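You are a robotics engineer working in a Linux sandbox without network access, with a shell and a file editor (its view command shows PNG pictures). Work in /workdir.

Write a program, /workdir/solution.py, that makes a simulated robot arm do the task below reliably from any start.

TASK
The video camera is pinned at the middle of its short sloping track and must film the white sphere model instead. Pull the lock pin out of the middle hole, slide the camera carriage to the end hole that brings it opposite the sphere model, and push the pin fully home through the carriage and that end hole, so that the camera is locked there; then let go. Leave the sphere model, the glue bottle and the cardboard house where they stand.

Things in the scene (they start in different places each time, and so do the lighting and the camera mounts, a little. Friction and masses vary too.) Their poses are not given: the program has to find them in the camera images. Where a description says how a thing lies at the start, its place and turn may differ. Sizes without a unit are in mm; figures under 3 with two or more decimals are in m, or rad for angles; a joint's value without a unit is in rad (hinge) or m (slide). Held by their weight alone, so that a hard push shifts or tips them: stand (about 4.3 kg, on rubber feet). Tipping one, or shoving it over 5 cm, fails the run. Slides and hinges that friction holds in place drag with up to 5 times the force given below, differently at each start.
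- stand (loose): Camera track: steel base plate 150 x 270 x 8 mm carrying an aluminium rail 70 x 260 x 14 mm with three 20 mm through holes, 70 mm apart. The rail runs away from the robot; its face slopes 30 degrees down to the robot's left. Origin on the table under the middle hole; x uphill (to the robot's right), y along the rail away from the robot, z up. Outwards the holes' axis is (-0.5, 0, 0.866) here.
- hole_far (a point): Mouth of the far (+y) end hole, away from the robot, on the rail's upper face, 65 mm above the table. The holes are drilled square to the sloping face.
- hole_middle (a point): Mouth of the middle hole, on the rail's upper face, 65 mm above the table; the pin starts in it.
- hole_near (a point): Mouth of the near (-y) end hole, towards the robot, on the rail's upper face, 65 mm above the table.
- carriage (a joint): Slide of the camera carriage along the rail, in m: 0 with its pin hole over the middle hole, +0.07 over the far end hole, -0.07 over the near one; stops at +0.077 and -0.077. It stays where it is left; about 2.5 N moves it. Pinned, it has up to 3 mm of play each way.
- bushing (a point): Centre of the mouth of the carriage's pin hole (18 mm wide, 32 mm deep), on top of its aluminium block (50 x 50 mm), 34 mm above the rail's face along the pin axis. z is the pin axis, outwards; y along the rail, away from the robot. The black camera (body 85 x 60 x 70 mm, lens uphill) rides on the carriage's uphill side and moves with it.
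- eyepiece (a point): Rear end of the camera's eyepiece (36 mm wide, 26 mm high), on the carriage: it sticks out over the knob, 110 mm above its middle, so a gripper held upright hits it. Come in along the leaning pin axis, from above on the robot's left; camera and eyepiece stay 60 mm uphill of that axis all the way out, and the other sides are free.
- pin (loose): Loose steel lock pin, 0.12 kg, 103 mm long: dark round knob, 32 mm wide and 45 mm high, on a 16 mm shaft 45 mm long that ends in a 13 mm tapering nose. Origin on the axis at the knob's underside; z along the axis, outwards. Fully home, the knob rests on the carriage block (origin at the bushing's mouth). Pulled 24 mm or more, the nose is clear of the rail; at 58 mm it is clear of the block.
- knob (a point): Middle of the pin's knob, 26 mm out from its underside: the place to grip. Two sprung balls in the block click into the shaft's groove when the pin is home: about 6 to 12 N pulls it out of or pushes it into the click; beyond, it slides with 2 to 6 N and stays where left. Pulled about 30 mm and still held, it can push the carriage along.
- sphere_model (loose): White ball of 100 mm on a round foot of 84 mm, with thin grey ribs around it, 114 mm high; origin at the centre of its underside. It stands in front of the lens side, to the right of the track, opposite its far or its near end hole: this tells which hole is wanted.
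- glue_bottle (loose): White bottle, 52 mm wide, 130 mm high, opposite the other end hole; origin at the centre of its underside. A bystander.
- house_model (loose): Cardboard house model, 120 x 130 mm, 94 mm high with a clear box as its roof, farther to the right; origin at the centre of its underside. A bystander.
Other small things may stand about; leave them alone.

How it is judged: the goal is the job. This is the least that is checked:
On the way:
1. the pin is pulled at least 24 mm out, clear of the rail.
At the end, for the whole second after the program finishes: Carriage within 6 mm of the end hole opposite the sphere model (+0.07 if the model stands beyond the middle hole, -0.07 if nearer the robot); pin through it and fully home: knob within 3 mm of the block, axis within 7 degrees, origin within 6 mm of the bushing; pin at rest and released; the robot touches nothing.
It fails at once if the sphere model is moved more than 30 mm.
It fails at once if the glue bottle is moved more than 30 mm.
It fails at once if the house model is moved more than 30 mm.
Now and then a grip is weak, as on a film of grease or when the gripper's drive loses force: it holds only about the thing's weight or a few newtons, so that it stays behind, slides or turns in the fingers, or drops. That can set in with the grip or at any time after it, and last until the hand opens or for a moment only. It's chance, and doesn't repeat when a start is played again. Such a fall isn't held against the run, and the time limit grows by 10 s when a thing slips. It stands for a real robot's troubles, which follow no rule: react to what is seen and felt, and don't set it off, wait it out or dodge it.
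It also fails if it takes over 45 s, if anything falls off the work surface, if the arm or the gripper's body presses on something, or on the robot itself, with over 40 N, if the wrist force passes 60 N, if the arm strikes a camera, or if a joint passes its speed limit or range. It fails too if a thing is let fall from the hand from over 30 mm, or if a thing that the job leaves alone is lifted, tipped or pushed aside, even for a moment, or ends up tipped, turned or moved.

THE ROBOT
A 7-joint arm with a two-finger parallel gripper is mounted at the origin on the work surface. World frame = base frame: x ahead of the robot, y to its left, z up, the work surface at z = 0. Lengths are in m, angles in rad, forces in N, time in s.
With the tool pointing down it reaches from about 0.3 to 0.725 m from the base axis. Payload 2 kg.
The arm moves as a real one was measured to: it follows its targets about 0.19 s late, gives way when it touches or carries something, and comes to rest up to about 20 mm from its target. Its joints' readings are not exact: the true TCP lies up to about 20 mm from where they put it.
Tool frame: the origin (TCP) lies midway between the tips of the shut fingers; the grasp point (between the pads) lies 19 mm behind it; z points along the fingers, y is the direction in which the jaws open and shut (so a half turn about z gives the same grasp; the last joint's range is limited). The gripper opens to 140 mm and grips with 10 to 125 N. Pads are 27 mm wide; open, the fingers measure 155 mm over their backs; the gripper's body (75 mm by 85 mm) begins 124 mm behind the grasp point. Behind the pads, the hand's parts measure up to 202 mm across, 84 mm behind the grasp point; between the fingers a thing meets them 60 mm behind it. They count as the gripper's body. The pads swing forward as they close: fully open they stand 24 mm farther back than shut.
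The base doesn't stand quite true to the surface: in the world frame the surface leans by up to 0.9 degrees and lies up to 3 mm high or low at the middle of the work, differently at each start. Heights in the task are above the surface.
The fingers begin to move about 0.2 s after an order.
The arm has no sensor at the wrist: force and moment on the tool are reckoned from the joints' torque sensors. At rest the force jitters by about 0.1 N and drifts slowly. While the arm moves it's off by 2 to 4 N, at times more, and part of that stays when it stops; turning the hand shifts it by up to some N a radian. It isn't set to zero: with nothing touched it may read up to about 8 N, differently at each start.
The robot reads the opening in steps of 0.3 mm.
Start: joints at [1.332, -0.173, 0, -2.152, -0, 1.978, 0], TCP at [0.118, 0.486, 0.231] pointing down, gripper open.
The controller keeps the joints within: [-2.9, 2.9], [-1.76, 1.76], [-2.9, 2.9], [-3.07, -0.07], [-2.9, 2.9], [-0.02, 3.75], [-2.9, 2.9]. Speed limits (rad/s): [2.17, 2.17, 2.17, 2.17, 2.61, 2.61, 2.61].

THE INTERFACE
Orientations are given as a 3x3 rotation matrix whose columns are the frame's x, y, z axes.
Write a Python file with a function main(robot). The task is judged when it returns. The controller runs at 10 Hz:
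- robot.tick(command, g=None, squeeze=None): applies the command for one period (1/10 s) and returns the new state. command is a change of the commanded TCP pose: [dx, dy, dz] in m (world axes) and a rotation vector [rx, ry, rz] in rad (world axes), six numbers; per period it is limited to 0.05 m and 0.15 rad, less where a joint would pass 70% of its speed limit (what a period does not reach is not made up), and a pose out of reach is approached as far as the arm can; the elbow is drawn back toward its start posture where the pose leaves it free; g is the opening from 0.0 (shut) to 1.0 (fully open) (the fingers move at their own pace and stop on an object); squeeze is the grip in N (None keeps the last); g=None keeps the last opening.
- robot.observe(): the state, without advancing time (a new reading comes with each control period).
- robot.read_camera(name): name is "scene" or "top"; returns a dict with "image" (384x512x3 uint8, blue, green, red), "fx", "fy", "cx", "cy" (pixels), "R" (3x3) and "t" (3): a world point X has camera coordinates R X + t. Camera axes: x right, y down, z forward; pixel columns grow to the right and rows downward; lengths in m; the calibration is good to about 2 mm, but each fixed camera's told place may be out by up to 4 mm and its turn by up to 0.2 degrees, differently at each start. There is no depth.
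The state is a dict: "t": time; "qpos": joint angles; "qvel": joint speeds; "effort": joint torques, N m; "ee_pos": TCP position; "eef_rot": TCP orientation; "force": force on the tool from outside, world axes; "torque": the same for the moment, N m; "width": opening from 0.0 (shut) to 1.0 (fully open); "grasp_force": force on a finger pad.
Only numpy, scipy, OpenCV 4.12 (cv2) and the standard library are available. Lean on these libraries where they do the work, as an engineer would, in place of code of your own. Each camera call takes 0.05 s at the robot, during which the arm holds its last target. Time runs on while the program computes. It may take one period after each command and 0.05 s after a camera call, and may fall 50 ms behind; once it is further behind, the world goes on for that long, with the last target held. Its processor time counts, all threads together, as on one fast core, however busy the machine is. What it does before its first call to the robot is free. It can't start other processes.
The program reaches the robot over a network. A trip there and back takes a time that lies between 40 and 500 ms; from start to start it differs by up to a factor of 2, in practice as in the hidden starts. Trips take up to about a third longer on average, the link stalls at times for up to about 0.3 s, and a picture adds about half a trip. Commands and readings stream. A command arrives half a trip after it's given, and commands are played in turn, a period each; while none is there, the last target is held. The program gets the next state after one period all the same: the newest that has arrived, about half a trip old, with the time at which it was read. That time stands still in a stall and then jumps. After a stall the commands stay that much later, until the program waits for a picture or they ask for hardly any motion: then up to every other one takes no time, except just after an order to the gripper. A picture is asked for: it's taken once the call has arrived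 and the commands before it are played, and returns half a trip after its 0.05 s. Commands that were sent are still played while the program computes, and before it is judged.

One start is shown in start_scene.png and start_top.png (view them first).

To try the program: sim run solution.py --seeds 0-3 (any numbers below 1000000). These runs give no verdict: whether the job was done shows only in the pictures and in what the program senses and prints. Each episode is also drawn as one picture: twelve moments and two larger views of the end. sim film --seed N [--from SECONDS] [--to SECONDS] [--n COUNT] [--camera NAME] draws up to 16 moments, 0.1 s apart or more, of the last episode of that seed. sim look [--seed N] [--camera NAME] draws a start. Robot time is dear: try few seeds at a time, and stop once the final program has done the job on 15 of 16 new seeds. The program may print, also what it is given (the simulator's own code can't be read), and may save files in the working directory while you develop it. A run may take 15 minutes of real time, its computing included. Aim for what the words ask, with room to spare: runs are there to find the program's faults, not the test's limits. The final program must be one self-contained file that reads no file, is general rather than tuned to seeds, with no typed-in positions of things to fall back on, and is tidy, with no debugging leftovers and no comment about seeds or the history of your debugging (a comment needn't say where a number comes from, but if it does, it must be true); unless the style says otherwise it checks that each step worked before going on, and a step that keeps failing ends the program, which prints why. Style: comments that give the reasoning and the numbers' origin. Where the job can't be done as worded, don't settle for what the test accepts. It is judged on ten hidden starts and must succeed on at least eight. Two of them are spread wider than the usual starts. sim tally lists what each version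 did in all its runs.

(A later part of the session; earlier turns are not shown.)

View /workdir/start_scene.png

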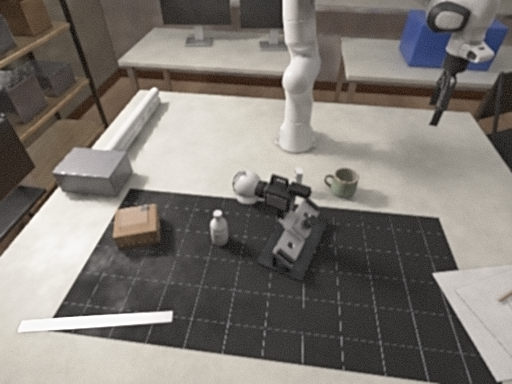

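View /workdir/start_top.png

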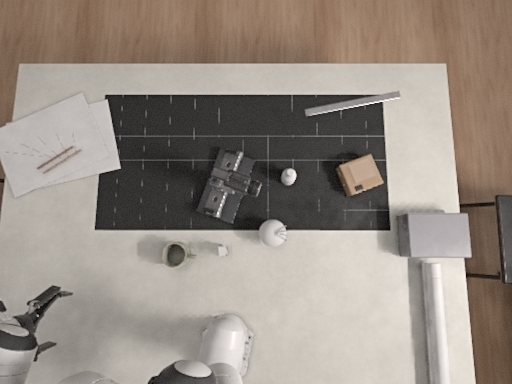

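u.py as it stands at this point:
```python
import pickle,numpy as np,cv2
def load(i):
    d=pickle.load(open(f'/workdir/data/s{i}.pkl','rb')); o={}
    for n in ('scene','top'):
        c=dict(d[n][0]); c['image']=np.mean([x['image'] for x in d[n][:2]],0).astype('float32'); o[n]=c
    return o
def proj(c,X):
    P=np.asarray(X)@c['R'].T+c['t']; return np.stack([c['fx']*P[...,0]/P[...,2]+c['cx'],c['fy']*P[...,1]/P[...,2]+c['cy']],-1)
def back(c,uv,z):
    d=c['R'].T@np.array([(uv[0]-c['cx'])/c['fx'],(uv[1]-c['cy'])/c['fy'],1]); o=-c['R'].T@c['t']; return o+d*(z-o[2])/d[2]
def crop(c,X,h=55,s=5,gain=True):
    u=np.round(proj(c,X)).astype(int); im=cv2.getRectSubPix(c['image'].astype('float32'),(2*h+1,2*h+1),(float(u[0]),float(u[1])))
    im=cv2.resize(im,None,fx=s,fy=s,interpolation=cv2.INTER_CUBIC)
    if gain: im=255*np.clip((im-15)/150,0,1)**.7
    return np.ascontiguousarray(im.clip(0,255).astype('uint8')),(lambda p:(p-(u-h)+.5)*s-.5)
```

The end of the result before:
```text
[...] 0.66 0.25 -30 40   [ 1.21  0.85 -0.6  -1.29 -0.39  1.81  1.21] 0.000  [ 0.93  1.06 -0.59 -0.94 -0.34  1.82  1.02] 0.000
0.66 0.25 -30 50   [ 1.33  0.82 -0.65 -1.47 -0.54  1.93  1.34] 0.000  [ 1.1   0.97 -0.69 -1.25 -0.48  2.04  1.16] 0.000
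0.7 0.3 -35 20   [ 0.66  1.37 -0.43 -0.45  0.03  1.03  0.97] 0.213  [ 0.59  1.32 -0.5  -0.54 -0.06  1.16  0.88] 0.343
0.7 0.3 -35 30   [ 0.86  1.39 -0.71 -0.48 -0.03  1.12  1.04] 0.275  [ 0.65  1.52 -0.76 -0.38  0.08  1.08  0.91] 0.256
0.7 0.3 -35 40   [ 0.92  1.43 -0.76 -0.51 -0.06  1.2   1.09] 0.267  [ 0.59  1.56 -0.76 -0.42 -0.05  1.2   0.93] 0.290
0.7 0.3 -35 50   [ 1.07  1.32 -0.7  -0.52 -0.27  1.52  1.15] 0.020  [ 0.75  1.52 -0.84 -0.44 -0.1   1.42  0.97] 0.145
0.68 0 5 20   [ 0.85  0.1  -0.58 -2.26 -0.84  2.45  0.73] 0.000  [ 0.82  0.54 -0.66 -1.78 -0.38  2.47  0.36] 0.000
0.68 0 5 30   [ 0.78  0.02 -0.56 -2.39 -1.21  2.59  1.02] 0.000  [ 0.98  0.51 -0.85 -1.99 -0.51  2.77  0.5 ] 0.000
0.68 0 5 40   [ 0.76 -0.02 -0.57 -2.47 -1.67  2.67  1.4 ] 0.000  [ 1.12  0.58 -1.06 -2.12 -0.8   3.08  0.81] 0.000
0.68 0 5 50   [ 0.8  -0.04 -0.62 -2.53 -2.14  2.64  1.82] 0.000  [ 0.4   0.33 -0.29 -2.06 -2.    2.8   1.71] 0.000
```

```bash
cd /workdir; cat > e1.py <<'E'
import numpy as np,pickle
from scipy.spatial.transform import Rotation as Ro
c30,s30=np.cos(np.pi/6),.5
RR=np.array([[c30,0,-s30],[0,1,0],[s30,0,c30]]); RO=np.array([0,0,.065])
def main(robot):
    F=Ro.from_euler('z',-.1352-np.pi/2).as_matrix()@RR;O=np.array([.5593,.0306,.002])+RO
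    t=np.radians(25);z=np.array([0,np.sin(t),-np.cos(t)]);j=np.array([1.,0,0]);Rg=F@np.c_[np.cross(j,z),j,z]
    S={'s':robot.observe()};S['p']=S['s']['ee_pos'].copy();S['R']=S['s']['eef_rot'].copy();log=[];pics=[]
    def tick(d=np.zeros(3),r=np.zeros(3),tag='',**k):
        S['s']=robot.tick(np.r_[d,r],**k);S['p']=S['p']+d;S['R']=Ro.from_rotvec(r).as_matrix()@S['R'];log.append(dict(S['s'],cp=S['p'],cR=S['R'],tag=tag))
    def wait(n,**k):
        for i in range(n):tick(**k)
    def move(d,r,n,**k):
        a=np.diff((1-np.cos(np.linspace(0,np.pi,n+1)))/2)
        for x in a:tick(d*x,r*x,**k)
    def pic():
        pics.append(({n:robot.read_camera(n) for n in('scene','top')},robot.observe()))
    def tcp(x,y,h):return O+F@(np.array([x,y,h])+z*.019)
    def fix(p):
        move(p-S['s']['ee_pos'],Ro.from_matrix(Rg@S['s']['eef_rot'].T).as_rotvec(),3,tag='fix');wait(7)
    pic();Z=np.zeros(3)
    move(tcp(-.02,0,.19)-S['p'],Ro.from_matrix(Rg@S['R'].T).as_rotvec(),28,g=.5,tag='go');wait(8)
    fix(tcp(-.02,0,.19));pic()
    move(tcp(-.01,0,.135)-S['s']['ee_pos'],Z,8,tag='down');wait(7);fix(tcp(-.01,0,.135));pic()
    wait(14,g=0,tag='close');pic()
    for ax in (0,1,2):
        for sg in (-1,1):
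            for i in range(14):tick(F[:,ax]*.002*sg*(1 if ax<2 else -1),tag=f'ax{ax}')
            wait(5)
    wait(10,g=.5);fix(tcp(0,0,.135));pic();f0=S['s']['force']
    for i in range(22):
        tick(-F[:,2]*.003,tag='in')
        if np.linalg.norm(S['s']['force']-f0)>10:break
    wait(6);pic()
    pickle.dump((log,pics,F,O,Rg),open('/workdir/data/e1.pkl','wb'))
E
sim run e1.py --seeds 3; cat > pl.py <<'E'
import pickle,numpy as np,sys
from scipy.spatial.transform import Rotation as Ro
np.set_printoptions(precision=1,suppress=True,linewidth=200,floatmode='fixed')
log,pics,F,O,Rg=pickle.load(open(sys.argv[1],'rb'))
for s in log[int(sys.argv[2]):int(sys.argv[3]):int(sys.argv[4])]:
    g=lambda p:(p-Rg[:,2]*.019-O)@F*1e3
    print(f"{s['t']:.2f} {s['tag']:6}",g(s['cp']),g(s['ee_pos']),'r',np.degrees(Ro.from_matrix(s['eef_rot']@Rg.T).as_rotvec()@F),'f',s['force']@F,f"{s['width']*140:.1f} {s['grasp_force']:.0f}")
E
python3 pl.py data/e1.pkl 16 400 2
```

```text
seed 3: ran (29.29 s)
  peaks (forces smoothed over 0.04 s; joint_speed as a share of its limit): {'wrist_N': 0.73, 'joint_speed': 0.21}
seed 3 drawn, picture: /workdir/pics/film_17_3.png
1 run
2.17 go     [ -99.8 -169.6  244.2] [-144.9 -262.9  273.7] r [-0.1  2.1 45.0] f [ 0.6 -0.6 -0.0] 70.1 0
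2.36 go     [ -75.7 -118.5  227.9] [-115.6 -211.6  257.7] r [ 0.0  1.9 36.1] f [ 0.4  1.1 -1.0] 70.1 0
2.56 go     [-54.9 -74.2 213.7] [ -89.3 -163.1  237.3] r [-0.0  1.5 27.4] f [0.4 0.3 0.3] 70.1 0
2.76 go     [-38.3 -38.8 202.4] [ -65.8 -117.3  219.5] r [-0.2  1.0 19.2] f [1.5 0.1 1.1] 70.1 0
2.96 go     [-26.7 -14.2 194.5] [-46.7 -76.5 206.2] r [-0.5  0.5 12.2] f [ 0.0  2.1 -0.2] 70.1 0
3.16 go     [-20.7  -1.6 190.5] [-32.7 -44.3 195.7] r [-0.7  0.2  6.7] f [ 1.0  0.6 -0.7] 70.1 0
3.37        [-20.0   0.0 190.0] [-24.6 -21.6 188.4] r [-0.8 -0.0  3.0] f [ 0.1  1.1 -1.1] 70.1 0
3.56        [-20.0   0.0 190.0] [-22.6 -11.8 185.6] r [-0.9 -0.0  1.5] f [0.3 0.4 0.2] 70.1 0
3.76        [-20.0   0.0 190.0] [-22.9  -9.8 185.8] r [-0.8  0.0  1.2] f [ 0.4 -0.2 -0.2] 70.1 0
3.96        [-20.0   0.0 190.0] [-22.7  -9.5 186.2] r [-0.8  0.1  1.2] f [ 0.0 -0.1  0.2] 70.1 0
4.16 fix    [-19.4   2.3 191.0] [-22.2  -9.2 185.9] r [-0.8  0.1  1.1] f [ 0.8 -0.1  0.4] 70.1 0
4.36 fix    [-17.6   9.3 194.0] [-22.0  -8.9 185.9] r [-0.8  0.1  1.1] f [ 1.4 -0.3  0.3] 70.1 0
4.57        [-17.6   9.3 194.0] [-20.1  -4.5 188.5] r [-0.3  0.0  0.5] f [ 0.8  0.3 -0.3] 70.1 0
4.76        [-17.6   9.3 194.0] [-19.1  -0.5 190.0] r [0.0 0.1 0.1] f [ 0.4 -0.3 -0.0] 70.1 0
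4.96        [-17.6   9.3 194.0] [-19.6   0.1 189.9] r [0.0 0.1 0.0] f [ 0.5 -0.3  0.3] 70.1 0
5.72 down   [-17.2   9.3 191.9] [-19.8   0.2 190.0] r [0.0 0.1 0.0] f [0.4 0.7 0.1] 70.1 0
5.92 down   [-14.6   9.3 177.0] [-19.7   0.2 190.0] r [0.1 0.1 0.0] f [-0.0  0.3 -0.2] 70.1 0
6.12 down   [-10.8   9.2 156.0] [-17.4   2.1 187.1] r [ 0.0 -0.2 -0.3] f [-0.1  0.2  1.6] 70.1 0
6.32 down   [ -8.2   9.2 141.1] [-14.6   5.3 172.8] r [ 0.1 -0.5 -0.5] f [-0.2  1.0  0.8] 70.1 0
6.52        [ -7.8   9.2 139.0] [-11.6   5.6 151.5] r [-0.1 -0.7 -0.5] f [0.5 0.8 0.0] 70.1 0
6.72        [ -7.8   9.2 139.0] [ -9.8   4.5 139.4] r [-0.2 -0.7 -0.5] f [0.8 0.9 0.2] 70.1 0
6.92        [ -7.8   9.2 139.0] [-10.1   4.5 138.6] r [-0.2 -0.6 -0.5] f [0.8 0.3 0.4] 70.1 0
7.12        [ -7.8   9.2 139.0] [-10.2   4.6 138.7] r [-0.2 -0.6 -0.5] f [1.5 0.2 0.1] 70.1 0
7.32 fix    [ -7.7   5.7 136.3] [ -9.9   4.9 138.5] r [-0.2 -0.6 -0.5] f [ 1.2  0.2 -0.0] 70.1 0
7.52        [ -7.6   4.6 135.4] [-10.2   5.3 137.9] r [-0.1 -0.5 -0.5] f [ 1.0  0.6 -0.3] 70.1 0
7.72        [ -7.6   4.6 135.4] [-11.8   4.5 133.7] r [-0.1 -0.3 -0.2] f [0.9 1.3 0.8] 70.1 0
7.92        [ -7.6   4.6 135.4] [-12.2   3.9 131.7] r [-0.2 -0.2 -0.1] f [ 1.0  1.3 -0.1] 70.1 0
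8.12        [ -7.6   4.6 135.4] [-12.6   3.7 131.9] r [-0.2 -0.2 -0.1] f [1.2 0.9 0.3] 70.1 0
8.88 close  [ -7.6   4.6 135.4] [-12.7   3.8 131.8] r [-0.2 -0.2 -0.0] f [ 0.9  0.9 -0.2] 70.1 0
9.07 close  [ -7.6   4.6 135.4] [-12.7   3.7 131.9] r [-0.2 -0.2 -0.0] f [ 0.5  1.0 -0.2] 60.2 0
9.28 close  [ -7.6   4.6 135.4] [-12.8   3.8 131.8] r [-0.2 -0.2 -0.0] f [ 0.9  0.7 -0.1] 10.2 0
9.48 close  [ -7.6   4.6 135.4] [-12.8   3.8 131.8] r [-0.2 -0.2 -0.0] f [ 0.8  0.5 -0.1] 0.0 0
9.68 close  [ -7.6   4.6 135.4] [-12.8   3.8 131.8] r [-0.2 -0.2 -0.0] f [ 0.7  0.7 -0.0] 0.0 0
9.88 close  [ -7.6   4.6 135.4] [-12.9   3.8 131.8] r [-0.2 -0.1 -0.0] f [0.8 0.6 0.1] 0.0 0
10.08 close  [ -7.6   4.6 135.4] [-12.9   3.8 131.8] r [-0.2 -0.1 -0.0] f [0.7 0.6 0.2] 0.0 0
10.82 ax0    [-11.6   4.6 135.4] [-12.9   3.8 131.7] r [-0.2 -0.1 -0.0] f [0.9 0.6 0.1] 0.0 0
11.03 ax0    [-15.6   4.6 135.4] [-13.8   3.4 132.2] r [-0.1 -0.1 -0.0] f [ 1.2  1.4 -0.4] 0.0 0
11.22 ax0    [-19.6   4.6 135.4] [-16.5   2.5 133.7] r [-0.0  0.0  0.0] f [ 1.9  0.8 -0.3] 0.0 0
11.42 ax0    [-23.6   4.6 135.4] [-18.9   1.6 135.0] r [0.1 0.2 0.0] f [ 1.1  0.5 -0.5] 0.0 0
11.62 ax0    [-27.6   4.6 135.4] [-21.3   0.6 135.7] r [0.2 0.3 0.0] f [ 1.2  0.8 -0.1] 0.0 0
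11.82 ax0    [-31.6   4.6 135.4] [-24.2  -0.8 134.6] r [0.1 0.3 0.1] f [ 1.5  0.6 -0.5] 0.0 0
12.02 ax0    [-35.6   4.6 135.4] [-27.2  -2.3 132.9] r [0.0 0.2 0.1] f [1.0 0.6 0.1] 0.0 0
12.22        [-35.6   4.6 135.4] [-30.4  -3.7 131.5] r [-0.0  0.2  0.1] f [ 1.5  0.5 -0.1] 0.0 0
12.42        [-35.6   4.6 135.4] [-32.5  -4.3 130.6] r [-0.0  0.3  0.1] f [2.1 1.0 0.2] 0.0 0
12.62 ax0    [-33.6   4.6 135.4] [-32.7  -4.1 130.6] r [-0.0  0.3  0.1] f [ 0.9  1.0 -0.2] 0.0 0
12.82 ax0    [-29.6   4.6 135.4] [-32.7  -4.0 130.7] r [-0.0  0.3  0.1] f [ 1.3  0.4 -0.1] 0.0 0
13.03 ax0    [-25.6   4.6 135.4] [-32.7  -4.0 130.7] r [-0.0  0.3  0.1] f [ 1.2  0.4 -0.2] 0.0 0
13.22 ax0    [-21.6   4.6 135.4] [-32.3  -3.8 130.5] r [-0.1  0.3  0.1] f [ 1.4  0.6 -0.0] 0.0 0
13.43 ax0    [-17.6   4.6 135.4] [-30.0  -2.7 129.5] r [-0.1  0.2 -0.1] f [1.0 0.7 0.1] 0.0 0
13.62 ax0    [-13.6   4.6 135.4] [-27.4  -1.4 129.1] r [-0.1  0.2 -0.3] f [-0.2  1.5 -0.1] 0.0 0
13.82 ax0    [ -9.6   4.6 135.4] [-24.6   0.1 130.4] r [-0.0  0.3 -0.6] f [0.9 0.7 0.6] 0.0 0
14.02        [ -7.6   4.6 135.4] [-21.3   1.9 131.7] r [ 0.1  0.4 -0.9] f [0.4 1.4 0.6] 0.0 0
14.22        [ -7.6   4.6 135.4] [-17.9   3.6 132.7] r [ 0.2  0.5 -1.3] f [0.7 1.3 0.8] 0.0 0
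14.42        [ -7.6   4.6 135.4] [-16.5   3.8 132.9] r [ 0.2  0.6 -1.4] f [ 1.0  1.3 -0.8] 0.0 0
14.62 ax1    [ -7.6   0.6 135.4] [-16.4   3.6 132.7] r [ 0.1  0.6 -1.4] f [ 0.5  0.3 -0.7] 0.0 0
14.82 ax1    [ -7.6  -3.4 135.4] [-16.1   2.9 132.1] r [ 0.1  0.5 -1.3] f [ 1.1  0.7 -0.5] 0.0 0
15.02 ax1    [ -7.6  -7.4 135.4] [-14.9   0.5 131.1] r [ 0.0  0.5 -1.3] f [ 1.1  0.2 -0.7] 0.0 0
15.22 ax1    [ -7.6 -11.4 135.4] [-14.2  -3.0 130.9] r [-0.0  0.5 -1.1] f [1.6 1.5 0.8] 0.0 0
15.43 ax1    [ -7.6 -15.4 135.4] [-14.6  -6.9 131.1] r [ 0.0  0.5 -0.8] f [ 1.7  1.8 -0.5] 0.0 0
15.62 ax1    [ -7.6 -19.4 135.4] [-14.9 -10.5 131.3] r [ 0.0  0.4 -0.6] f [0.8 1.5 1.4] 0.0 0
15.82 ax1    [ -7.6 -23.4 135.4] [-15.2 -14.5 131.4] r [ 0.1  0.4 -0.3] f [2.5 2.6 0.4] 0.0 0
16.02        [ -7.6 -23.4 135.4] [-15.5 -18.2 131.5] r [ 0.1  0.4 -0.1] f [ 1.0  1.4 -0.7] 0.0 0
16.23        [ -7.6 -23.4 135.4] [-15.6 -21.0 131.8] r [0.2 0.4 0.1] f [1.6 0.7 0.6] 0.0 0
16.42 ax1    [ -7.6 -21.4 135.4] [-15.5 -21.6 131.9] r [0.2 0.4 0.2] f [1.8 0.9 0.6] 0.0 0
16.62 ax1    [ -7.6 -17.4 135.4] [-15.7 -21.7 132.0] r [0.2 0.4 0.2] f [1.2 0.7 0.2] 0.0 0
16.82 ax1    [ -7.6 -13.4 135.4] [-15.1 -21.5 131.7] r [0.2 0.4 0.1] f [ 1.0  0.1 -0.4] 0.0 0
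17.02 ax1    [ -7.6  -9.4 135.4] [-13.3 -20.8 130.6] r [ 0.0  0.4 -0.1] f [0.5 1.0 0.8] 0.0 0
17.22 ax1    [ -7.6  -5.4 135.4] [-11.5 -20.0 129.7] r [-0.1  0.4 -0.3] f [0.1 1.5 1.5] 0.0 0
17.42 ax1    [ -7.6  -1.4 135.4] [ -9.8 -17.9 130.6] r [ 0.0  0.5 -0.5] f [ 0.7 -0.2  0.8] 0.0 0
17.62 ax1    [ -7.6   2.6 135.4] [ -8.1 -15.3 132.1] r [ 0.1  0.6 -0.8] f [0.8 1.0 0.3] 0.0 0
17.82        [ -7.6   4.6 135.4] [ -7.6 -12.1 132.9] r [ 0.2  0.7 -1.0] f [0.8 1.3 0.2] 0.0 0
18.02        [ -7.6   4.6 135.4] [ -8.0  -8.4 132.7] r [ 0.2  0.7 -1.1] f [1.3 0.5 0.2] 0.0 0
18.22        [ -7.6   4.6 135.4] [ -8.4  -6.9 132.3] r [ 0.2  0.7 -1.2] f [2.5 1.9 0.0] 0.0 0
18.42 ax2    [ -7.6   4.6 139.4] [ -8.6  -6.7 132.3] r [ 0.2  0.7 -1.2] f [ 2.6  2.1 -0.1] 0.0 0
18.62 ax2    [ -7.6   4.6 143.4] [ -8.6  -6.1 133.2] r [ 0.2  0.8 -1.2] f [0.9 2.0 0.0] 0.0 0
18.82 ax2    [ -7.6   4.6 147.4] [ -8.7  -3.7 136.4] r [ 0.5  1.0 -1.4] f [ 0.4  1.4 -0.1] 0.0 0
19.02 ax2    [ -7.6   4.6 151.4] [ -9.4  -1.7 139.9] r [ 0.8  1.2 -1.4] f [ 1.2  0.2 -0.7] 0.0 0
19.23 ax2    [ -7.6   4.6 155.4] [-10.8   0.2 144.0] r [ 1.1  1.4 -1.4] f [ 1.9 -0.3  0.2] 0.0 0
19.42 ax2    [ -7.6   4.6 159.4] [-11.9   2.1 147.8] r [ 1.4  1.6 -1.4] f [ 1.7  0.7 -0.3] 0.0 0
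19.62 ax2    [ -7.6   4.6 163.4] [-12.9   4.1 151.8] r [ 1.7  1.7 -1.3] f [ 1.4  1.0 -1.1] 0.0 0
19.82        [ -7.6   4.6 163.4] [-12.7   5.6 155.6] r [ 1.9  1.6 -1.2] f [0.1 1.1 0.1] 0.0 0
20.02        [ -7.6   4.6 163.4] [-12.4   6.7 158.6] r [ 2.1  1.5 -1.2] f [0.3 0.6 1.4] 0.0 0
20.22 ax2    [ -7.6   4.6 161.4] [-12.3   6.8 158.8] r [ 2.1  1.5 -1.2] f [0.8 0.0 0.5] 0.0 0
20.43 ax2    [ -7.6   4.6 157.4] [-12.3   6.7 158.8] r [ 2.1  1.5 -1.2] f [ 0.7 -0.3  0.4] 0.0 0
20.62 ax2    [ -7.6   4.6 153.4] [-12.3   6.7 158.8] r [ 2.1  1.5 -1.2] f [ 0.7 -0.1  0.3] 0.0 0
20.82 ax2    [ -7.6   4.6 149.4] [-12.6   6.6 157.9] r [ 2.0  1.5 -1.2] f [ 1.0  0.1 -0.1] 0.0 0
21.02 ax2    [ -7.6   4.6 145.4] [-13.5   5.7 154.9] r [ 1.8  1.3 -1.1] f [0.9 1.2 0.6] 0.0 0
21.22 ax2    [ -7.6   4.6 141.4] [-13.3   4.2 151.0] r [ 1.5  1.0 -1.0] f [1.5 0.4 1.0] 0.0 0
21.42 ax2    [ -7.6   4.6 137.4] [-12.2   2.7 146.7] r [ 1.1  0.8 -1.0] f [ 1.5  2.3 -0.2] 0.0 0
21.62        [ -7.6   4.6 135.4] [-11.1   1.1 142.5] r [ 0.8  0.6 -1.0] f [ 1.4  0.3 -0.1] 0.0 0
21.82        [ -7.6   4.6 135.4] [-10.0  -0.4 138.3] r [ 0.5  0.4 -1.0] f [0.8 1.1 1.5] 0.0 0
22.02        [ -7.6   4.6 135.4] [ -9.8  -0.7 137.0] r [ 0.4  0.3 -1.0] f [0.7 1.1 0.6] 0.0 0
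22.22        [ -7.6   4.6 135.4] [ -9.8  -0.7 137.0] r [ 0.4  0.3 -1.0] f [1.0 1.1 0.7] 0.0 0
22.43        [ -7.6   4.6 135.4] [ -9.8  -0.7 137.0] r [ 0.4  0.3 -1.0] f [0.8 1.1 0.7] 9.9 0
22.62        [ -7.6   4.6 135.4] [ -9.8  -0.7 137.0] r [ 0.4  0.3 -1.0] f [0.9 1.0 0.8] 57.8 0
22.82        [ -7.6   4.6 135.4] [ -9.8  -0.7 137.0] r [ 0.4  0.3 -1.0] f [0.8 1.1 0.9] 70.1 0
23.02        [ -7.6   4.6 135.4] [ -9.8  -0.7 137.0] r [ 0.4  0.3 -1.0] f [0.8 1.4 0.9] 70.1 0
23.22 fix    [ -0.3   5.1 133.8] [ -9.8  -0.7 137.0] r [ 0.4  0.3 -1.0] f [0.7 1.4 0.9] 70.1 0
23.43        [  2.2   5.3 133.3] [ -8.8  -0.3 136.4] r [ 0.3  0.3 -1.1] f [ 0.1  0.7 -0.3] 70.1 0
23.62        [  2.2   5.3 133.3] [ -4.2   2.0 133.4] r [ 0.1  0.3 -1.1] f [0.3 1.9 0.2] 70.1 0
23.82        [  2.2   5.3 133.3] [ -2.5   3.0 132.4] r [-0.0  0.2 -1.1] f [0.6 0.0 1.0] 70.1 0
24.02        [  2.2   5.3 133.3] [ -2.6   3.0 132.4] r [ 0.0  0.3 -1.1] f [ 0.7 -0.1  1.3] 70.1 0
24.77 in     [  2.2   5.3 127.3] [ -2.7   3.0 132.4] r [ 0.0  0.3 -1.1] f [ 0.6 -0.1  1.3] 70.1 0
24.97 in     [  2.2   5.3 121.3] [ -3.1   2.4 130.9] r [-0.0  0.3 -1.0] f [0.5 0.8 1.2] 70.1 0
25.17 in     [  2.2   5.3 115.3] [ -2.8   1.5 125.7] r [-0.1  0.3 -0.7] f [1.3 1.1 0.8] 70.1 0
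25.38 in     [  2.2   5.3 109.3] [ -1.8   1.0 119.8] r [-0.2  0.2 -0.4] f [ 0.9  1.4 -0.1] 70.1 0
25.57 in     [  2.2   5.3 103.3] [ -0.9   0.5 114.5] r [-0.1  0.1 -0.1] f [ 0.7  0.9 -0.1] 70.1 0
25.77 in     [ 2.2  5.3 97.3] [ -0.1   0.2 109.6] r [-0.1 -0.0  0.2] f [0.6 0.7 0.6] 70.1 0
25.98 in     [ 2.2  5.3 91.3] [  0.3   0.1 103.6] r [-0.2 -0.2  0.6] f [-0.1  1.5 -0.6] 70.1 0
26.18 in     [ 2.2  5.3 85.3] [ 0.5  0.3 97.5] r [-0.2 -0.3  0.9] f [0.7 1.6 0.8] 70.1 0
26.37 in     [ 2.2  5.3 79.3] [ 0.6  0.4 91.8] r [-0.2 -0.3  0.9] f [1.1 1.1 0.8] 70.1 0
26.57 in     [ 2.2  5.3 73.3] [ 0.6  0.4 85.6] r [-0.2 -0.3  0.9] f [1.2 0.7 0.8] 70.1 0
26.77 in     [ 2.2  5.3 67.3] [ 0.7  0.5 79.9] r [-0.1 -0.4  0.9] f [ 1.4  1.0 -0.1] 70.1 0
26.98        [ 2.2  5.3 67.3] [ 0.8  0.6 73.6] r [-0.1 -0.4  0.9] f [0.8 1.5 0.4] 70.1 0
27.18        [ 2.2  5.3 67.3] [ 0.7  0.4 69.1] r [-0.2 -0.4  0.9] f [ 1.9  1.4 -0.7] 70.1 0
27.37        [ 2.2  5.3 67.3] [ 0.5  0.4 68.8] r [-0.2 -0.4  0.9] f [ 1.7  1.0 -0.5] 70.1 0
```

```bash
cd /workdir; cat > v1.py <<'E'
from u import *
log,pics,F,O,Rg=pickle.load(open('data/e1.pkl','rb'))
rows=[]
for n in ('scene','top'):
    r=[]
    for k in (1,3,5):
        d,s=pics[k];R=s['eef_rot'];im,T=crop(d[n],s['ee_pos']-R[:,2]*.07,65,5)
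        for p in [(0,0,0),(0,0,-.143),(0,0,-.244),(0,.035,-.003),(0,-.035,-.003)]:
            cv2.circle(im,tuple(T(proj(d[n],s['ee_pos']+R@p)).astype(int)),3,(0,0,255),-1)
        r.append(im)
    rows.append(np.hstack(r))
cv2.imwrite('z.png',np.vstack(rows))
E
python3 v1.py
```

View /workdir/z.png

View /workdir/pics/film_17_3.png

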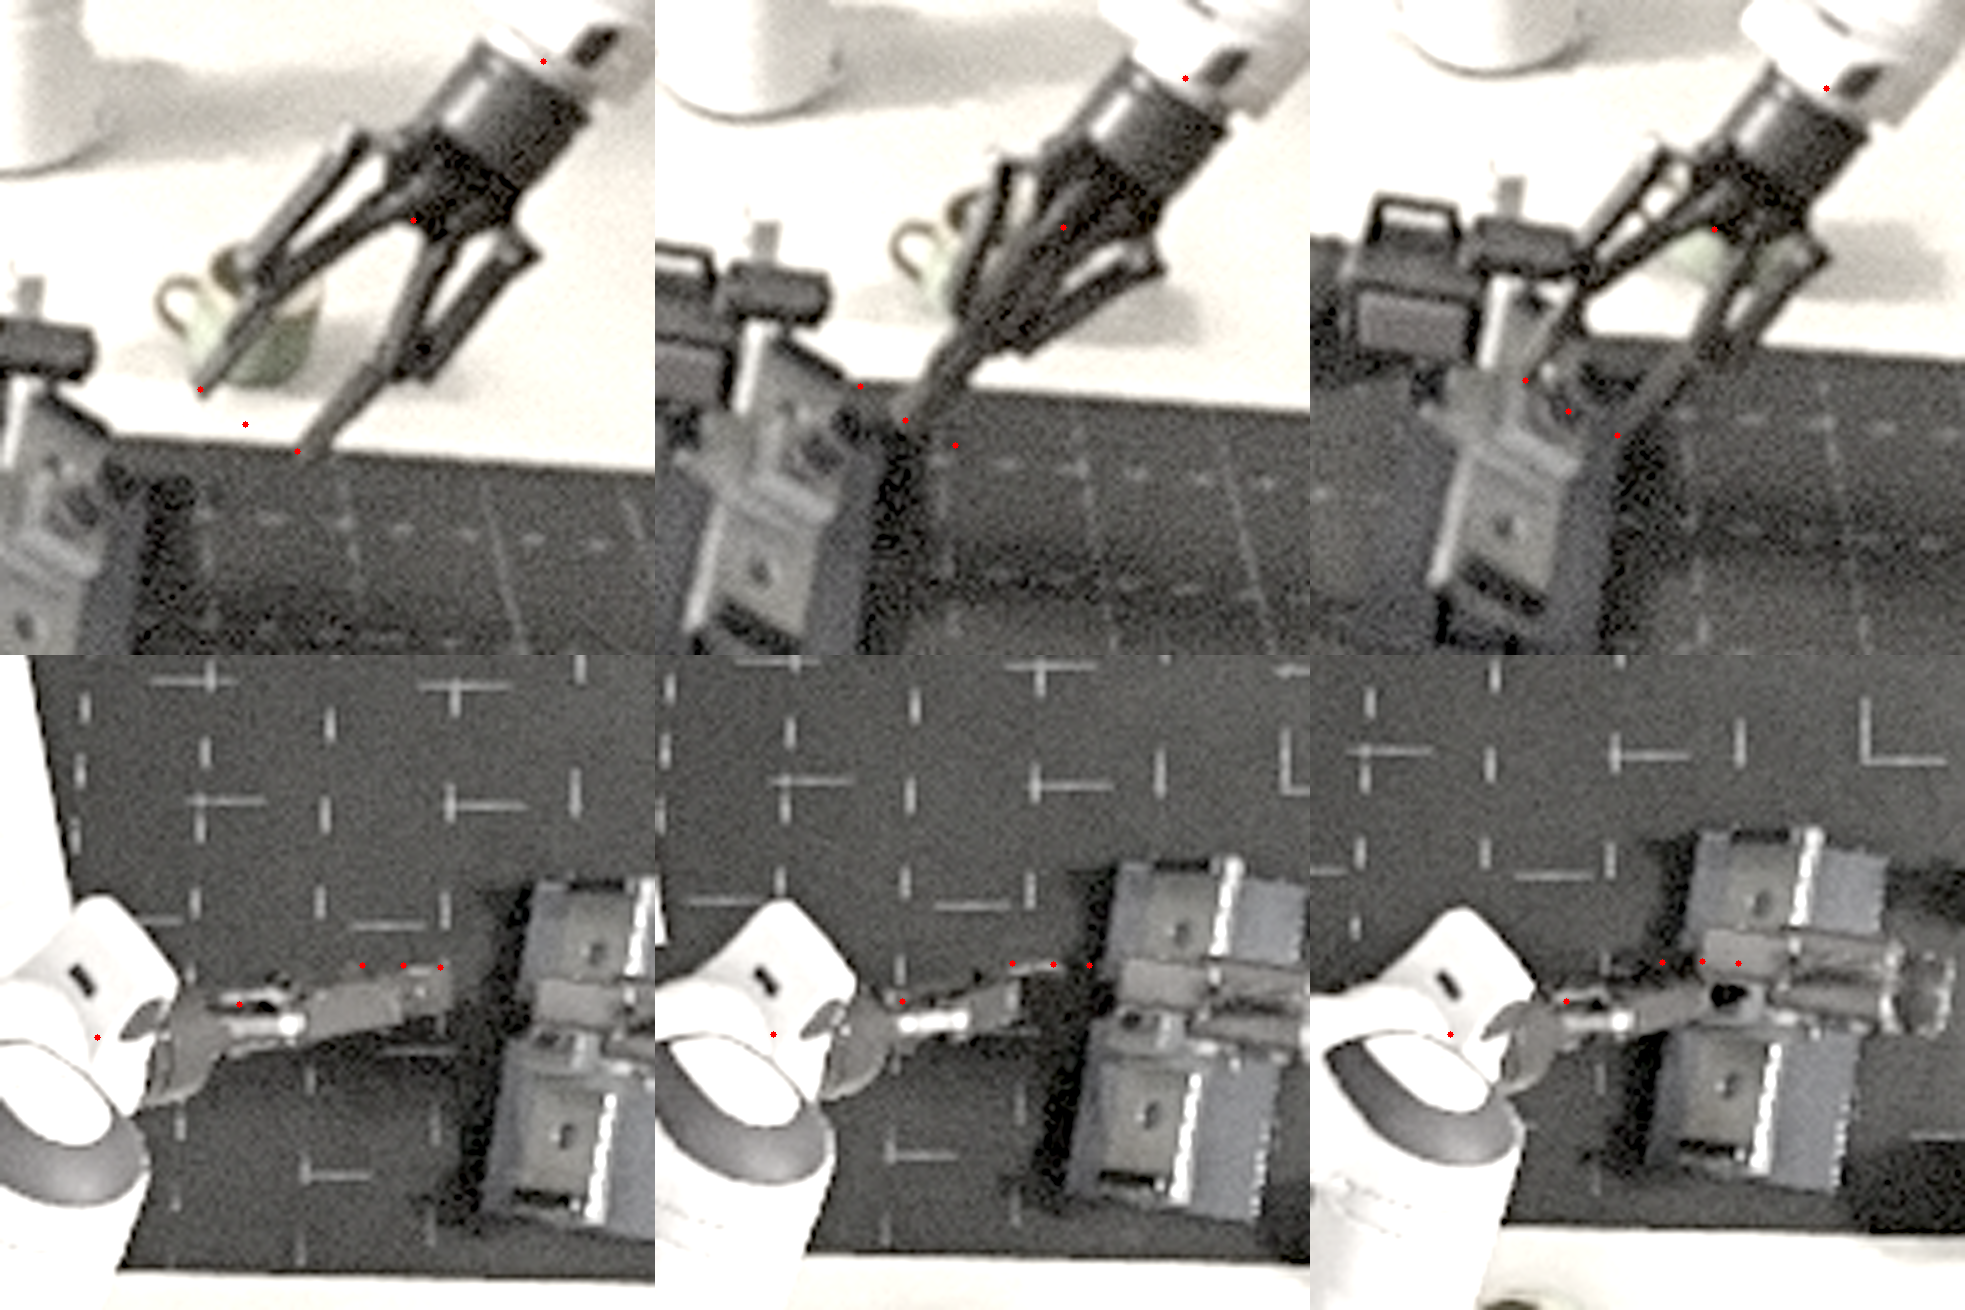

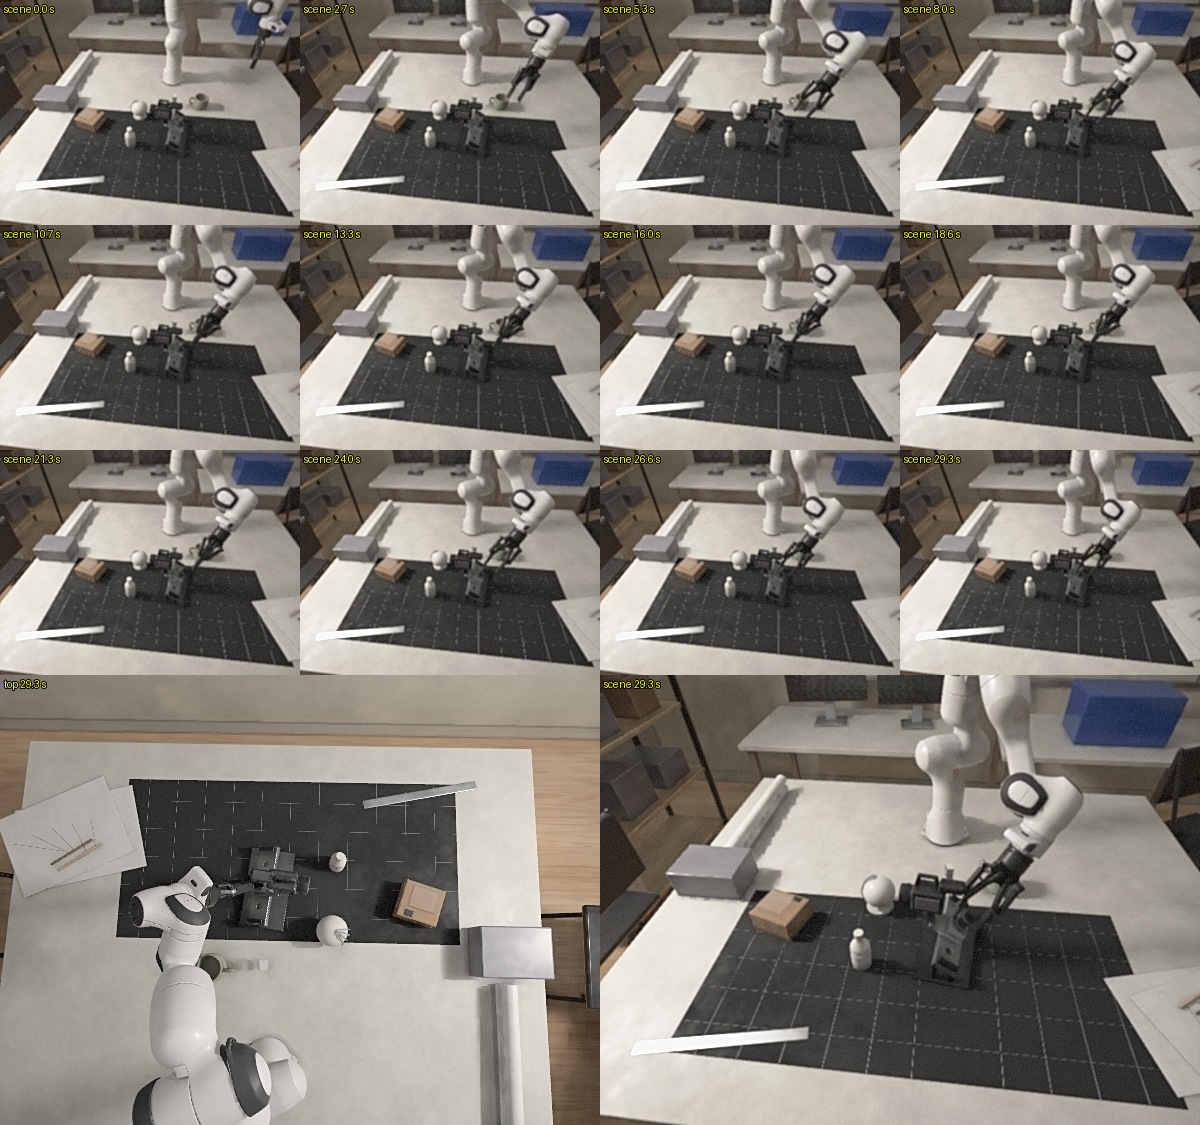

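```bash
cd /workdir; cat > h0.py <<'E'
from u import *
from scipy.optimize import least_squares
from scipy.spatial.transform import Rotation as Ro
import itertools
log,pics,F,O,Rg=pickle.load(open('data/e1.pkl','rb'))
# y0,z0,y1,z1,thickness ; width
bars=np.array([[40,-4.5,41,-72,10],[44,-74,13,-170,10],[62,-85,62,-165,12],[64,-165,30,-178,12],[40,-76,66,-85,12]],float);W=[27,35,27,22,22]
def solids(b,e):
    S=[]
    for (y0,z0,y1,z1,t),w in zip(b,W):
        d=np.array([y1-y0,z1-z0]);n=np.array([-d[1],d[0]])/np.linalg.norm(d)*t/2
        for sg in(1,-1):S.append([(x,sg*(y+k*n[0]),z+k*n[1]) for x in(-w/2,w/2) for y,z in((y0,z0),(y1,z1)) for k in(1,-1)])
    a=np.linspace(0,6.28,24)
    S.append([(37.5*np.cos(t),37.5*np.sin(t),z) for t in a for z in(e[0],-195)])
    S.append([(x,y,z) for x in(-e[4],e[4]) for y,z in((e[1],-195),(-e[1],-195),(e[1],-172),(-e[1],-172),(e[2],e[3]),(-e[2],e[3]))])
    return [np.array(s)/1e3 for s in S]
def mask(c,S,p,R,o):
    m=np.zeros((130*6,130*6),np.uint8)
    for s in S: cv2.fillConvexPoly(m,cv2.convexHull(np.round(((proj(c,s@R.T+p)-o+.5)*6-.5)*16).astype('int32')),255,shift=4)
    return cv2.GaussianBlur(cv2.resize(m,(130,130),interpolation=cv2.INTER_AREA)/255.,(0,0),.6)
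x0=np.r_[bars.ravel(),-244,42,20,-150,25,-12,0,0,0,0,0]
sig=np.r_[np.full(25,4.),4,4,4,4,4,30,30,30,10,10,10];sig[1]=.1
def res(x,show=False):
    S=solids(x[:25].reshape(5,5),x[25:30]);r=[(x-x0)/sig*1];V=[]
    for n in('scene','top'):
      for k in (1,2,4):
        d,s=pics[k];c=d[n];R=s['eef_rot'];o=np.round(proj(c,s['ee_pos']-R[:,2]*.11)).astype(int)-65
        g=lambda c:c['image'][o[1]:o[1]+130,o[0]:o[0]+130].mean(2)
        I,B=g(c),g(pics[0][0][n]);m=mask(c,S,s['ee_pos']+x[30:33]/1e3,Ro.from_rotvec(x[33:]/1e3).as_matrix()@R,o)
        e=(m*(60 if n=='scene' else 62)+(1-m)*B-I)/(60 if n=='scene' else 20);r.append((e/np.sqrt(1+e*e)).ravel())
        if show:
            im=cv2.cvtColor((255*np.clip(cv2.resize(I,None,fx=5,fy=5,interpolation=cv2.INTER_CUBIC)/180,0,1)**.7).astype('uint8'),cv2.COLOR_GRAY2BGR)
            cv2.drawContours(im,cv2.findContours((cv2.resize(m,None,fx=5,fy=5)>.5).astype('uint8'),cv2.RETR_LIST,1)[0],-1,(0,0,255));V.append(im)
    if show:cv2.imwrite('z.png',np.vstack([np.hstack(V[:3]),np.hstack(V[3:])]))
    return np.concatenate(r)
x=x0.copy()
for it in range(25):
    idx=range(30,33) if it<10 else range(36)
    J=np.array([(res(x+np.eye(36)[i])-res(x-np.eye(36)[i]))/2 for i in idx]).T;r=res(x);x[list(idx)]-=np.linalg.lstsq(J,r,rcond=None)[0]*1.3
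np.set_printoptions(suppress=True,precision=1);print(x[:25].reshape(5,5),x[25:30],x[30:]);res(x,True)
E
time python3 h0.py
```

View /workdir/z.png

```text
[[  38.2   -4.5   40.9  -72.4    4.9]
 [  44.7  -69.6   13.1 -169.3    5.9]
 [  59.3  -82.8   55.6 -161.7    7.6]
 [  64.1 -164.1   32.2 -174.1    9.9]
 [  40.1  -76.2   64.1  -84.    11. ]] [-240.8   33.5   20.2 -143.3   14.7] [ -9.6   2.7 -12.1  -5.6  27.7  15.3]

real	0m10.750s
user	0m16.034s
sys	0m0.309s
```

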